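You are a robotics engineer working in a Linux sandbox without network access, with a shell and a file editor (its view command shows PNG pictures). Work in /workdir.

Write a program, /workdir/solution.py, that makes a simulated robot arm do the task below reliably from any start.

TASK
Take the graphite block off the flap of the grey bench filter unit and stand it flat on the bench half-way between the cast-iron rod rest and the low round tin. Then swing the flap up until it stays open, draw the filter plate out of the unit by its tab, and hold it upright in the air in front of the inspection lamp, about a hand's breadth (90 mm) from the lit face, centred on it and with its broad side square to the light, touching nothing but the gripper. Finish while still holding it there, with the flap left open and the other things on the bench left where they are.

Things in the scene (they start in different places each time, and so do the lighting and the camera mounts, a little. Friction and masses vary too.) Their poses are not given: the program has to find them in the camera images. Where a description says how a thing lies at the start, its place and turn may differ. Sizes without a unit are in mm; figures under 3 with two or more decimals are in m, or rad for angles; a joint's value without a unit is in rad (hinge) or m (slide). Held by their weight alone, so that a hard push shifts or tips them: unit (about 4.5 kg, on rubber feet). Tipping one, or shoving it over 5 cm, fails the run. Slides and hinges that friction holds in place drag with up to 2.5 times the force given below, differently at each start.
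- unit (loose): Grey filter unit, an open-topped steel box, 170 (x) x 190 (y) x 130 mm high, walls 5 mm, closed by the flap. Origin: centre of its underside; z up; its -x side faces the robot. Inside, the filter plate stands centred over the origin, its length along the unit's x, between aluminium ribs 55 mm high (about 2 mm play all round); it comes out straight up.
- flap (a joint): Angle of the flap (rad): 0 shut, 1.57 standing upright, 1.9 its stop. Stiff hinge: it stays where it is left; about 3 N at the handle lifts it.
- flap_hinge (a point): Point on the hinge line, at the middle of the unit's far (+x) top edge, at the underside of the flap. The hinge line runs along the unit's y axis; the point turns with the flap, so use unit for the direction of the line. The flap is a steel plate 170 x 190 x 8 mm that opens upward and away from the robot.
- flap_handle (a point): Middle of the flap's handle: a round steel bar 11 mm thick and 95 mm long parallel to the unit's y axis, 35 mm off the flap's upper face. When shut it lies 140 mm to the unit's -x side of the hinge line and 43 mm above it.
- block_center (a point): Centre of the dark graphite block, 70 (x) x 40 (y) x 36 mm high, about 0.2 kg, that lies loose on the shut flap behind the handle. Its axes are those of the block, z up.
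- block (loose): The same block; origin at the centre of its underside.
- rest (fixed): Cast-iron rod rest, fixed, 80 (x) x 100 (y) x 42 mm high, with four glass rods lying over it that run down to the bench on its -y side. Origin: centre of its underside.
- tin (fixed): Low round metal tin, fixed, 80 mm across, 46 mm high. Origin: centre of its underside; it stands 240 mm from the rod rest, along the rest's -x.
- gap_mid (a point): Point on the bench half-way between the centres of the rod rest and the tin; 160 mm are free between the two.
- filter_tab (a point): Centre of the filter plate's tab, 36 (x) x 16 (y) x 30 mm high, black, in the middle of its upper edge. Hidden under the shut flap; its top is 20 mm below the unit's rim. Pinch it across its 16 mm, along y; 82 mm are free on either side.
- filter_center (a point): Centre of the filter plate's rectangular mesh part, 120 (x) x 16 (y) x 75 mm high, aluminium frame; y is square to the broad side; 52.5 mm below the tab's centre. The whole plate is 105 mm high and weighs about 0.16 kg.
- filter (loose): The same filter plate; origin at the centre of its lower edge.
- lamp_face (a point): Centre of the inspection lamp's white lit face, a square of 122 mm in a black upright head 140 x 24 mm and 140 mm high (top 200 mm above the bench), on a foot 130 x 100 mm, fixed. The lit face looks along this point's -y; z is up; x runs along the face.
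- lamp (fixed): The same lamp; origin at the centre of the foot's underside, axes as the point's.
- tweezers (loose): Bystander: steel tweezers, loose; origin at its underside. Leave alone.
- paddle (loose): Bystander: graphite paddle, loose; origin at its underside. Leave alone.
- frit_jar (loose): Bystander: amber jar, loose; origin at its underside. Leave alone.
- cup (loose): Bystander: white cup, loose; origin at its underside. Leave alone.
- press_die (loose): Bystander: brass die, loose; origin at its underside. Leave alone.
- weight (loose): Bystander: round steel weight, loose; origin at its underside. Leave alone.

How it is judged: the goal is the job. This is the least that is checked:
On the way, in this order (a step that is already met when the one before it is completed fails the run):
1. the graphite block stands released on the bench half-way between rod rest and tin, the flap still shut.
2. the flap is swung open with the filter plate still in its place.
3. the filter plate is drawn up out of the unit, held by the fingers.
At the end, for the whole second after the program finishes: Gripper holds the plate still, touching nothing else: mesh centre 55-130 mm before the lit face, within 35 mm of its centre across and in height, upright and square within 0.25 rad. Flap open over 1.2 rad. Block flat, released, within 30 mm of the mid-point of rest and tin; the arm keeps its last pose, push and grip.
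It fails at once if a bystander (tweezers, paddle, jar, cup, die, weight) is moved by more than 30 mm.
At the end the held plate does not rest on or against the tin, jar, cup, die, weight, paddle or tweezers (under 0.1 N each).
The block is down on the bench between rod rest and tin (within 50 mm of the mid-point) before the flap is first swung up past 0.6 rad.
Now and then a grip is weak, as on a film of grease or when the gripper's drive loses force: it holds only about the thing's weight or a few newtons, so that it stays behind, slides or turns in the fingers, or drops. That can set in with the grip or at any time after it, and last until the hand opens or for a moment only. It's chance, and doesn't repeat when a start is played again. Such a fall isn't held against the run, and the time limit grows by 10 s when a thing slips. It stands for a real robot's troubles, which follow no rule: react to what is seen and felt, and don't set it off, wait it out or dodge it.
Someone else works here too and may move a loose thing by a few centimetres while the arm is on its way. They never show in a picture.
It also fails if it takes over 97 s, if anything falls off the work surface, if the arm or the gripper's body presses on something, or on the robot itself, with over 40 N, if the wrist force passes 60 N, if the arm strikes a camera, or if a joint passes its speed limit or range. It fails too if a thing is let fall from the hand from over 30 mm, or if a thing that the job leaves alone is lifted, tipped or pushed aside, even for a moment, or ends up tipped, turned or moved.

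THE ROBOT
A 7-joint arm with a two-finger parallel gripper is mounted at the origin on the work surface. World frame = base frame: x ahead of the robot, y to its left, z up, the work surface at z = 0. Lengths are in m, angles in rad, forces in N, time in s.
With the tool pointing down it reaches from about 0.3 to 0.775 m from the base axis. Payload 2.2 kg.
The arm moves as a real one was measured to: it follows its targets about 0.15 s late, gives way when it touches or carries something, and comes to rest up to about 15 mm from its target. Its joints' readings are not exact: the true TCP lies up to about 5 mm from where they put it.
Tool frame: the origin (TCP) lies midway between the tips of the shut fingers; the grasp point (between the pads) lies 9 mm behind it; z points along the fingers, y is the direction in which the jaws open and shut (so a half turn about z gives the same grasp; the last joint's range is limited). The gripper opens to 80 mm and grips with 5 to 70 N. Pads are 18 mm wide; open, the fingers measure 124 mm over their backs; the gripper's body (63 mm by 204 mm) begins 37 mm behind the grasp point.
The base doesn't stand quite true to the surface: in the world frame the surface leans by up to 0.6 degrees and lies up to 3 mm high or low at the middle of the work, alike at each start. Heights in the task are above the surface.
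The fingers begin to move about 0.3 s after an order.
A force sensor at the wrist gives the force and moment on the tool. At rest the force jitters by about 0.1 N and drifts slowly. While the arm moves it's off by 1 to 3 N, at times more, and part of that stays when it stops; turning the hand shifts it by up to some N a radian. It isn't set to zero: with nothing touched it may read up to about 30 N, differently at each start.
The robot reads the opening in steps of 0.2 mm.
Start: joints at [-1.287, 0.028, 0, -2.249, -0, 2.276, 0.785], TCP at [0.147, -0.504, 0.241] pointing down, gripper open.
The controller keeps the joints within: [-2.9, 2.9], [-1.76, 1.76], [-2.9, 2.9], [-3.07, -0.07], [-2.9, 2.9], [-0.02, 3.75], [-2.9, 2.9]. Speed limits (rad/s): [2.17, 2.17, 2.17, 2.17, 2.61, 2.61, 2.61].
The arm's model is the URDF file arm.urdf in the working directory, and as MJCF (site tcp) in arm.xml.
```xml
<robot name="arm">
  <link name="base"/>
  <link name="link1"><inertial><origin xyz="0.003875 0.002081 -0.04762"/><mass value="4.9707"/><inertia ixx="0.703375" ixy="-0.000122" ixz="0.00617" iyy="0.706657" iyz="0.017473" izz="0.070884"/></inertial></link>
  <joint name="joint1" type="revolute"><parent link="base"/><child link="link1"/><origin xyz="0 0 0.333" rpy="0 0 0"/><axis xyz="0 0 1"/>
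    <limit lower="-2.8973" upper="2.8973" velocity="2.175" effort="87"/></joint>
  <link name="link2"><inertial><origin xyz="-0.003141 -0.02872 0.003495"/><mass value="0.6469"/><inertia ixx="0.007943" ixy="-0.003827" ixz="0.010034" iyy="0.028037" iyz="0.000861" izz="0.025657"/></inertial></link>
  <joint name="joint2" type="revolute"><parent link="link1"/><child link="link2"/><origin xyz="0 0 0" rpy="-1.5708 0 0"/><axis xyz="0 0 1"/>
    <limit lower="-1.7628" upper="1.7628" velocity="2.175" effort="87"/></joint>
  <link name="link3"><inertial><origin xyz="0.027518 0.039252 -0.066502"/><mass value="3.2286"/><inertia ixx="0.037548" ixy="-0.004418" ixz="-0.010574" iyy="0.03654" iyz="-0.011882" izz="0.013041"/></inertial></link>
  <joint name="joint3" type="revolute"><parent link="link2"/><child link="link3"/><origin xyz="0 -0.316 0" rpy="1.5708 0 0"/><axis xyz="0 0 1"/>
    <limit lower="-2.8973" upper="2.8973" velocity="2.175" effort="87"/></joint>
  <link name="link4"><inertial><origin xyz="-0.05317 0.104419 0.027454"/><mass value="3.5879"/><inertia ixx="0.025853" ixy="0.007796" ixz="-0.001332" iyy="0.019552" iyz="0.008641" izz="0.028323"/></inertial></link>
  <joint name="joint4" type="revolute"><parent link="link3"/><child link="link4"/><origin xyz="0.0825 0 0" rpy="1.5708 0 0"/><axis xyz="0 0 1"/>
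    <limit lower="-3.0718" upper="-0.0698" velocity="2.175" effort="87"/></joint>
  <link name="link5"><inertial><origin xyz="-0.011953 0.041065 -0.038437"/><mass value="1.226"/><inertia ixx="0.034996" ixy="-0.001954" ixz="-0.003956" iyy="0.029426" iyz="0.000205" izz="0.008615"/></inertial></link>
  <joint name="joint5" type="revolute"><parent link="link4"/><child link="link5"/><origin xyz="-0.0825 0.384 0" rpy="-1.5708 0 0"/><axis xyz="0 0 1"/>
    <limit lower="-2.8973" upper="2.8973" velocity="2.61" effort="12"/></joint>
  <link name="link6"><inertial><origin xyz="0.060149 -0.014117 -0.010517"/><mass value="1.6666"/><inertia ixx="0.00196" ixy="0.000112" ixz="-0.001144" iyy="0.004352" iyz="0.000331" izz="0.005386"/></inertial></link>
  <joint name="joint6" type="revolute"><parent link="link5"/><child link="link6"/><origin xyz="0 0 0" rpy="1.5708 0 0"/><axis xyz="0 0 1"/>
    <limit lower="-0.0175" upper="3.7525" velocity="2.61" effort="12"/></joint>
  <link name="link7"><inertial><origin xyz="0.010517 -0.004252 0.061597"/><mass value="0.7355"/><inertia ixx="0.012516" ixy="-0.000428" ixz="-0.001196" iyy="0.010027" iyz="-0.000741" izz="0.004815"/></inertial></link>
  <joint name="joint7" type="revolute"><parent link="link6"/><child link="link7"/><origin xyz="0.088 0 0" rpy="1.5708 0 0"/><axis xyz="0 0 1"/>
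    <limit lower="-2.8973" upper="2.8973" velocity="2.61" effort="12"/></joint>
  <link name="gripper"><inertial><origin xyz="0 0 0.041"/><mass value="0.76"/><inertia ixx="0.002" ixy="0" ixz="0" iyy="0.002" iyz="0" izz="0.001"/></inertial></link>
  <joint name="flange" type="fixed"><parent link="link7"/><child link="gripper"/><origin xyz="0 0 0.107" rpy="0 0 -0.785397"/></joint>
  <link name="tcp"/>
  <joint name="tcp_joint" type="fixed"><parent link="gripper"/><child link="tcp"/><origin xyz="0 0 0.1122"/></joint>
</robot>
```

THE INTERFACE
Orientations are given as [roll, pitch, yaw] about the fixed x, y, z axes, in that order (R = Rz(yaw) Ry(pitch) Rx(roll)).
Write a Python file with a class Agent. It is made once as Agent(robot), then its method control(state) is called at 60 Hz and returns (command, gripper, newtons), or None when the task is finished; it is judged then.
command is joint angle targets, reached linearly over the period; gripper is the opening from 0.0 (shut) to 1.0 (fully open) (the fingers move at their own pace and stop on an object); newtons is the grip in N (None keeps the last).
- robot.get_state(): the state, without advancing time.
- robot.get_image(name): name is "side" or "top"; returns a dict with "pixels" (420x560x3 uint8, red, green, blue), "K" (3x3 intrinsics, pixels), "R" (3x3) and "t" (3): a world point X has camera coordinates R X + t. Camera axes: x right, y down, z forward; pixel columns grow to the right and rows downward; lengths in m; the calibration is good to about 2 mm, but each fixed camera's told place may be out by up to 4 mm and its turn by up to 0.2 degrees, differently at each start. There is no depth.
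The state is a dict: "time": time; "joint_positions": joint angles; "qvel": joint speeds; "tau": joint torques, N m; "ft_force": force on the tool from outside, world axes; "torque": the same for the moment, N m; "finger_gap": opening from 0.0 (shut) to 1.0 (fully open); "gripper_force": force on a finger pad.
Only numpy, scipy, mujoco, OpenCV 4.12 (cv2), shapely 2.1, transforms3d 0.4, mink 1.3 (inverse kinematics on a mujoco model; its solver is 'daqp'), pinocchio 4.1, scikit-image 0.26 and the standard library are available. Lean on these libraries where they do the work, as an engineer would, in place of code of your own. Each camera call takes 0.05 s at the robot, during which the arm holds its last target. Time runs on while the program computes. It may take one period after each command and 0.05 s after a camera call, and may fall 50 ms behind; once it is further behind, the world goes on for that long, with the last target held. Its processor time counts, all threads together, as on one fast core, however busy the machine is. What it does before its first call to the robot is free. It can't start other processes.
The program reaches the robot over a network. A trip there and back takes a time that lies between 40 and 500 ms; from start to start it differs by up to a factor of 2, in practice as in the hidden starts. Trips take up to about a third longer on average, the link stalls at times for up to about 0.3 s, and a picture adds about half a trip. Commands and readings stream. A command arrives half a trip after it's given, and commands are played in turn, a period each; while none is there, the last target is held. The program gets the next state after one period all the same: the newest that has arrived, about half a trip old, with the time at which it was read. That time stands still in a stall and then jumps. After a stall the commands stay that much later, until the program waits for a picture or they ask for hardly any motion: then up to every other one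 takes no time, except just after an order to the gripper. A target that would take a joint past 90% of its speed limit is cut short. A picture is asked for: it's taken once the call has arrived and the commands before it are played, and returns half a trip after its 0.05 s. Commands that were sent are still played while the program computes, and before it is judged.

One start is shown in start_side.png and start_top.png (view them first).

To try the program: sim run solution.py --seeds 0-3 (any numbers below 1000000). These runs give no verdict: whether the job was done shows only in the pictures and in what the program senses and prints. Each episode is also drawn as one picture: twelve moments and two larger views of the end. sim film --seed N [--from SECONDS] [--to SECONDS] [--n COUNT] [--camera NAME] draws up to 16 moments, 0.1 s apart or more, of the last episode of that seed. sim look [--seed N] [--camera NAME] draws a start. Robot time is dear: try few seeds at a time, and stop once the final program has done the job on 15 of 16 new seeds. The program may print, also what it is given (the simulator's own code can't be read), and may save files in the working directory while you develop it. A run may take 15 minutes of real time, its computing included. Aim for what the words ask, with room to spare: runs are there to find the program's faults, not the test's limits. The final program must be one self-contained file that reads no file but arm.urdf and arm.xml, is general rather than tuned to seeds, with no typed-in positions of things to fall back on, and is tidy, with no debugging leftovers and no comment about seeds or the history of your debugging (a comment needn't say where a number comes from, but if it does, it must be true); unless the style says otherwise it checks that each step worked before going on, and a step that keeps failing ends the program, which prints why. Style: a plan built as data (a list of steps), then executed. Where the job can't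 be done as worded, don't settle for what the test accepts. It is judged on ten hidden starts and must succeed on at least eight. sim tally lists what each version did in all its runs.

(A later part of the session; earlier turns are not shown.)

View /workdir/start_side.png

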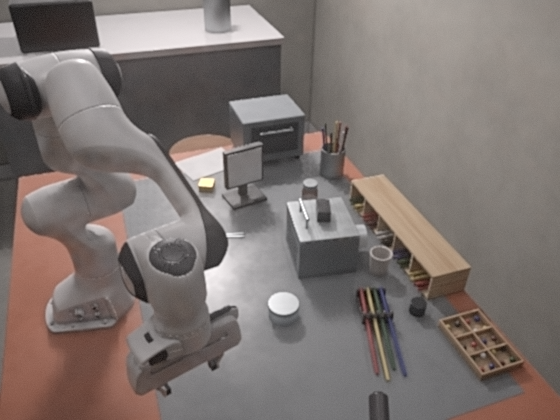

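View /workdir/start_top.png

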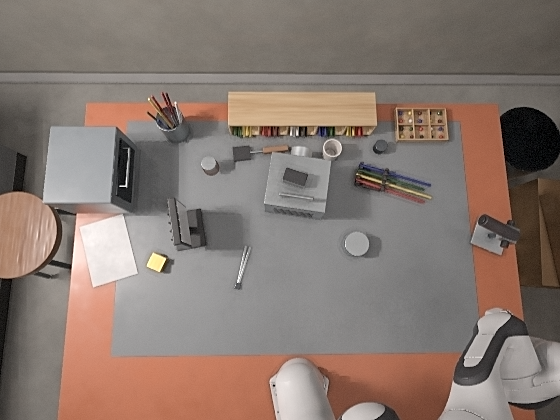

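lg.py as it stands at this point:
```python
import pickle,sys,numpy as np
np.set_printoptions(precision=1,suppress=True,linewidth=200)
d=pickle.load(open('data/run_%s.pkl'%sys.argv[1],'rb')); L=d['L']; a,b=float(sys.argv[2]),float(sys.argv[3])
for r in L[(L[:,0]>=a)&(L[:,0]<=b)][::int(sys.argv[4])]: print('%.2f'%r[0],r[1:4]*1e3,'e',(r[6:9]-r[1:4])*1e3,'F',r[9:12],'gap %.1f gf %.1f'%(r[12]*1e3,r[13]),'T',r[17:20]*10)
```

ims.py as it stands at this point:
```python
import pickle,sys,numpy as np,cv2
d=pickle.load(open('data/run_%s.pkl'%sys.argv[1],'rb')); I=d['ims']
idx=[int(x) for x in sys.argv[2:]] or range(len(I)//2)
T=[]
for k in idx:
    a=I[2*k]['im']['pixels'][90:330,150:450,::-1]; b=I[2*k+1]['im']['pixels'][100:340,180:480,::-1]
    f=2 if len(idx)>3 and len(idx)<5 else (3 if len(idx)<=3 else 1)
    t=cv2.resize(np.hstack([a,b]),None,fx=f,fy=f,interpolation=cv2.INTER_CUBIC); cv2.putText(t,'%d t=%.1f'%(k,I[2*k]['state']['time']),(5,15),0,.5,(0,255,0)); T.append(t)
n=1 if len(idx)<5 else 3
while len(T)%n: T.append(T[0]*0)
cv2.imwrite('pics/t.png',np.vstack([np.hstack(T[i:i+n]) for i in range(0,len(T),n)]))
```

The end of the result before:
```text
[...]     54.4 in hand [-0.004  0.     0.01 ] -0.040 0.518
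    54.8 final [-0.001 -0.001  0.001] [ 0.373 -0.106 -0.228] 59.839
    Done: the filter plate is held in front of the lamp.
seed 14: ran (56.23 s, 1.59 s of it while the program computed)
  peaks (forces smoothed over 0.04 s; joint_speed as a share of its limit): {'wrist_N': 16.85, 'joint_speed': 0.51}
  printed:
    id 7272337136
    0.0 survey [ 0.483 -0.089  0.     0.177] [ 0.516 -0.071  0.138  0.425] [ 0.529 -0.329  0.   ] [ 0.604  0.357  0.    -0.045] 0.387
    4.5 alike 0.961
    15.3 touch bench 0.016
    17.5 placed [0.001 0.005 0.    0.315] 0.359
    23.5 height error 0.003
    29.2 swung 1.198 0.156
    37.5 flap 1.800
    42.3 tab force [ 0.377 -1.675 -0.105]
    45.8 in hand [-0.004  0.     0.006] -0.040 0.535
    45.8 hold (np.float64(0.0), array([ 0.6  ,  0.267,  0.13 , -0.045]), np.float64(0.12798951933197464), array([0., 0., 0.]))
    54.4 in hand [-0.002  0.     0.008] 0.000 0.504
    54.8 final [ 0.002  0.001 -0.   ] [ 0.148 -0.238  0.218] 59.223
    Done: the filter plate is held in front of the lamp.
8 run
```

```bash
cd /workdir; python lg.py 7265087690 43.5 53 12; cat > weak.py <<'E'
import pickle,glob,numpy as np,sys
for f in sorted(glob.glob('data/run_*'))[int(sys.argv[1]):]:
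    L=pickle.load(open(f,'rb'))['L']; gf=L[:,13]; gap=L[:,12]
    on=(gf>4)&(gap>.005); e=np.flatnonzero(np.diff(np.r_[0,on,0])); out=[]
    for a,b in zip(e[::2],e[1::2]):
        if b-a<12: continue
        g=gf[a:b]; top=g.max(); lo=np.flatnonzero((g<.85*top)&(np.arange(b-a)>np.argmax(g>.9*top))&(np.arange(b-a)<b-a-3))
        out.append('%.0fmm %.1fs'%(gap[a+5]*1e3,L[b-1,0]-L[a,0])+(' WEAK@%.1f for %.1f min %.0f/%.0f'%(L[a+lo[0],0]-L[a,0],len(lo)/60,g[lo].min(),top) if len(lo) else ''))
    print(f[9:19],out)
E
python weak.py 0; python ims.py 7265087690 -3 -2 -1
```

View /workdir/pics/t.png

```text
43.50 [508.  148.6 103.3] e [ 1.2  0.5 -0.4] F [-0.3  0.  -0.5] gap 15.6 gf 60.0 T [-3.1  1.5  0.3]
43.71 [508.  148.6 103.3] e [ 1.2  0.6 -0.4] F [-0.3  0.1 -0.1] gap 15.6 gf 40.4 T [-6.   2.5  1.1]
43.89 [508.  148.6 103.3] e [ 1.2  0.6 -0.4] F [-0.2  0.1 -0.2] gap 15.6 gf 38.3 T [-6.   2.4  1. ]
44.10 [508.  148.6 103.4] e [ 1.2  0.6 -0.4] F [-0.2  0.1 -0.2] gap 15.6 gf 38.3 T [-6.1  2.5  1. ]
44.31 [508.  148.6 107.3] e [ 1.2  0.6 -4.4] F [-0.2  0.1 -0.3] gap 15.6 gf 38.3 T [-6.1  2.5  1.1]
44.51 [508.  148.6 118.3] e [  1.3   0.6 -15.3] F [-0.3  0.1 -0.6] gap 15.6 gf 38.3 T [-5.9  2.5  1. ]
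44.71 [508.  148.6 130.3] e [  3.8   0.9 -23.7] F [-1.1 -1.1 -2.4] gap 15.6 gf 38.3 T [-10.5   4.8   2. ]
44.91 [507.9 148.  142.3] e [  7.3   0.8 -24.8] F [-1.4 -2.2 -2.6] gap 15.6 gf 38.3 T [-13.3   5.3   2.5]
45.11 [507.8 147.3 151.6] e [  7.9   1.4 -21.1] F [-1.1 -2.  -1.9] gap 15.6 gf 38.3 T [-13.    4.5   2.4]
45.30 [507.8 146.6 153.3] e [  8.1   1.9 -11.8] F [-0.9 -1.9 -1.4] gap 15.6 gf 38.3 T [-12.5   3.6   2.2]
45.51 [507.8 146.7 159.2] e [  7.9   1.5 -13.4] F [-0.5 -1.6 -1.3] gap 15.6 gf 38.3 T [-11.1   2.6   2. ]
45.71 [507.9 147.1 181.4] e [  6.7   0.8 -34.4] F [-0.2 -0.4 -2.2] gap 15.6 gf 38.3 T [-6.8  2.6  1.2]
45.88 [507.9 147.6 207.2] e [  5.1  -0.1 -45.9] F [ 0.1  0.5 -2.2] gap 15.6 gf 38.3 T [-6.   2.5  1.1]
46.10 [508.  148.  233.1] e [  1.7  -1.5 -40. ] F [ 0.3 -0.3 -1. ] gap 15.6 gf 38.3 T [-6.   2.5  0.9]
46.30 [508.  148.5 256.2] e [ -1.2  -1.9 -40.7] F [-0.6  0.1 -1.3] gap 15.6 gf 38.3 T [-6.   2.5  1.1]
46.50 [508.  148.6 263.3] e [ -1.4  -0.3 -22.2] F [-0.2  0.5 -1.1] gap 15.6 gf 38.3 T [-5.6  2.2  1.1]
46.70 [508.  148.6 263.3] e [-2.1  0.5 -5.9] F [-0.1  0.3 -0.6] gap 15.6 gf 38.3 T [-5.7  2.3  1. ]
46.75 [508.  148.6 263.3] e [-2.3  0.4 -5.2] F [-0.4  0.4 -1.1] gap 15.6 gf 38.3 T [-5.8  2.2  1.1]
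47.40 [510.  154.  263.3] e [-4.8 -5.1 -5.4] F [-0.2  0.6 -1.6] gap 15.6 gf 38.3 T [-5.9  2.2  1.1]
47.62 [520.6 183.2 263.3] e [-14.1 -32.6  -3.1] F [-0.4 -0.6 -1.6] gap 15.6 gf 38.3 T [-7.   2.3  1. ]
47.82 [534.3 220.9 263.3] e [-23.5 -48.    4.5] F [-0.5 -0.8 -1.4] gap 15.6 gf 38.3 T [-7.   2.7  0.8]
48.02 [548.  258.6 263.3] e [-27.6 -51.2   4.9] F [-0.6  0.7 -1.4] gap 15.6 gf 38.3 T [-6.3  2.9  0.5]
48.16 [561.7 296.3 263.3] e [-32.3 -68.7   3.3] F [ 0.4 -0.4 -1.1] gap 15.6 gf 38.3 T [-6.7  2.4  0.2]
48.42 [572.4 325.5 263.3] e [-26.1 -49.2  -0.1] F [-0.   0.6 -1.2] gap 15.6 gf 38.3 T [-6.1  2.6 -0.3]
48.62 [574.3 330.9 263.3] e [-15.  -20.3  -1.4] F [-0.2  0.9 -1.3] gap 15.6 gf 38.3 T [-5.4  2.1 -0.5]
48.82 [574.3 330.9 263.3] e [-6.1 -1.  -3.5] F [ 0.3  1.5 -1.2] gap 15.6 gf 38.3 T [-4.8  1.8 -0.5]
49.02 [574.3 330.9 263.3] e [-3.3 -0.5 -2.8] F [-0.4  0.4 -1.1] gap 15.6 gf 38.3 T [-6.   1.9 -0.8]
49.22 [574.3 330.9 263.3] e [-2.6 -0.6  1. ] F [-0.1  0.4 -1.5] gap 15.6 gf 38.3 T [-6.1  2.1 -0.7]
49.42 [574.3 330.9 263.3] e [-1.1 -0.4  2.4] F [-0.1  0.7 -1.1] gap 15.6 gf 38.3 T [-6.1  1.9 -0.7]
49.61 [574.3 330.9 263.3] e [0.2 0.2 0.9] F [0. 0. 0.] gap 15.6 gf 38.3 T [-5.9  1.8 -0.7]
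49.82 [574.3 330.9 259.7] e [0.9 0.6 3.6] F [ 0.2 -0.   0.3] gap 15.6 gf 38.3 T [-5.9  1.8 -0.7]
50.02 [574.3 330.9 245.9] e [ 0.8  0.6 16.6] F [ 0.1 -0.4  0.4] gap 15.6 gf 38.3 T [-6.   1.7 -0.7]
50.22 [574.3 330.9 229.8] e [ 0.   0.1 24.7] F [ 0.2 -0.1  0.7] gap 15.6 gf 38.3 T [-5.6  1.5 -0.7]
50.42 [574.3 330.9 213.6] e [-2.  -1.1 23.1] F [ 0.2 -0.1 -0.1] gap 15.6 gf 38.3 T [-5.5  1.3 -0.5]
50.62 [574.3 330.9 203. ] e [-1.5 -0.8 16.5] F [0.7 0.  0.2] gap 15.6 gf 38.3 T [-5.4  1.3 -0.7]
50.80 [574.3 330.9 192.1] e [-0.8 -0.3 17.2] F [-0.1 -0.1  0.2] gap 15.6 gf 38.3 T [-5.2  1.  -0.5]
51.02 [574.3 330.9 190.8] e [-0.6 -0.3  7. ] F [ 0.4 -0.3  0.3] gap 15.6 gf 38.3 T [-5.6  1.5 -0.6]
51.22 [574.3 330.9 190.8] e [ 0.3  0.  -2. ] F [ 0.3 -0.  -0.5] gap 15.6 gf 38.3 T [-6.   1.7 -0.8]
51.42 [574.3 330.9 190.8] e [ 2.   0.9 -1.9] F [0.3 0.  0.1] gap 15.6 gf 38.3 T [-5.9  1.7 -0.7]
51.62 [574.3 330.9 190.8] e [ 2.7  1.3 -1.9] F [ 0.2 -0.1  0.1] gap 15.6 gf 38.3 T [-6.   1.8 -0.7]
51.82 [574.3 330.9 190.8] e [ 2.9  1.4 -2. ] F [ 0.2 -0.2  0.2] gap 15.6 gf 38.3 T [-5.8  1.9 -0.7]
52.02 [574.3 330.9 190.8] e [ 2.7  1.3 -2.3] F [ 0.3 -0.1  0. ] gap 15.6 gf 38.3 T [-5.9  1.9 -0.8]
52.23 [574.3 330.9 190.8] e [ 2.   0.6 -1.8] F [ 0.2 -0.1 -0.2] gap 15.6 gf 38.3 T [-6.   1.8 -0.7]
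52.42 [574.3 330.9 190.8] e [ 0.7 -0.2 -0.2] F [ 0.3 -0.3 -0.2] gap 15.6 gf 38.3 T [-6.   2.  -0.8]
52.83 [574.3 330.9 190.8] e [-1.2 -1.3  1.2] F [ 0.3 -0.1 -0.2] gap 15.6 gf 38.3 T [-6.1  2.  -0.8]
6445587316 ['40mm 7.8s WEAK@0.6 for 0.2 min 14/47', '10mm 4.1s', '16mm 1.3s WEAK@0.2 for 1.2 min 9/60', '16mm 9.6s']
6698844238 ['40mm 8.5s', '10mm 4.1s', '16mm 9.2s']
6698846191 ['40mm 7.1s', '10mm 4.2s', '16mm 11.3s']
6698991061 ['40mm 8.2s', '10mm 4.1s', '16mm 10.0s']
6698999142 ['40mm 0.7s WEAK@0.2 for 0.5 min 17/45', '40mm 7.3s', '42mm 0.0s', '12mm 4.2s', '16mm 10.9s']
6854465730 ['40mm 3.2s', '76mm 0.2s WEAK@0.0 for 0.1 min 8/20']
6854466713 ['40mm 2.4s']
6854467601 []
6854505257 ['40mm 2.6s', '40mm 7.9s', '17mm 4.5s']
7115882667 ['40mm 3.2s', '40mm 6.9s', '13mm 3.8s', '16mm 5.0s']
7115893734 ['40mm 2.1s', '36mm 1.0s', '36mm 1.0s', '36mm 0.2s']
7115920795 ['40mm 1.9s', '40mm 6.4s', '12mm 3.7s', '16mm 5.9s']
7115944287 ['40mm 3.1s', '40mm 6.0s', '22mm 3.8s', '16mm 5.2s']
7221589585 ['40mm 8.2s', '14mm 3.8s', '16mm 8.9s']
7221644868 ['40mm 7.6s', '13mm 3.8s', '16mm 1.4s WEAK@0.5 for 0.6 min 15/60', '16mm 9.8s']
7221670676 ['40mm 6.8s', '11mm 3.8s', '16mm 11.5s']
7221673988 ['40mm 8.4s', '10mm 3.7s', '16mm 11.5s']
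7263029690 ['40mm 7.2s', '16mm 3.8s', '16mm 10.0s']
7265087690 ['40mm 8.2s WEAK@0.2 for 7.9 min 37/45', '13mm 3.8s', '16mm 9.8s WEAK@0.2 for 9.0 min 38/60']
7266196010 ['40mm 8.7s', '11mm 3.7s', '16mm 9.1s']
7272337136 ['40mm 7.8s', '42mm 0.2s WEAK@0.0 for 0.1 min 4/7', '10mm 3.8s WEAK@3.8 for 0.0 min 8/30', '16mm 12.7s']
```

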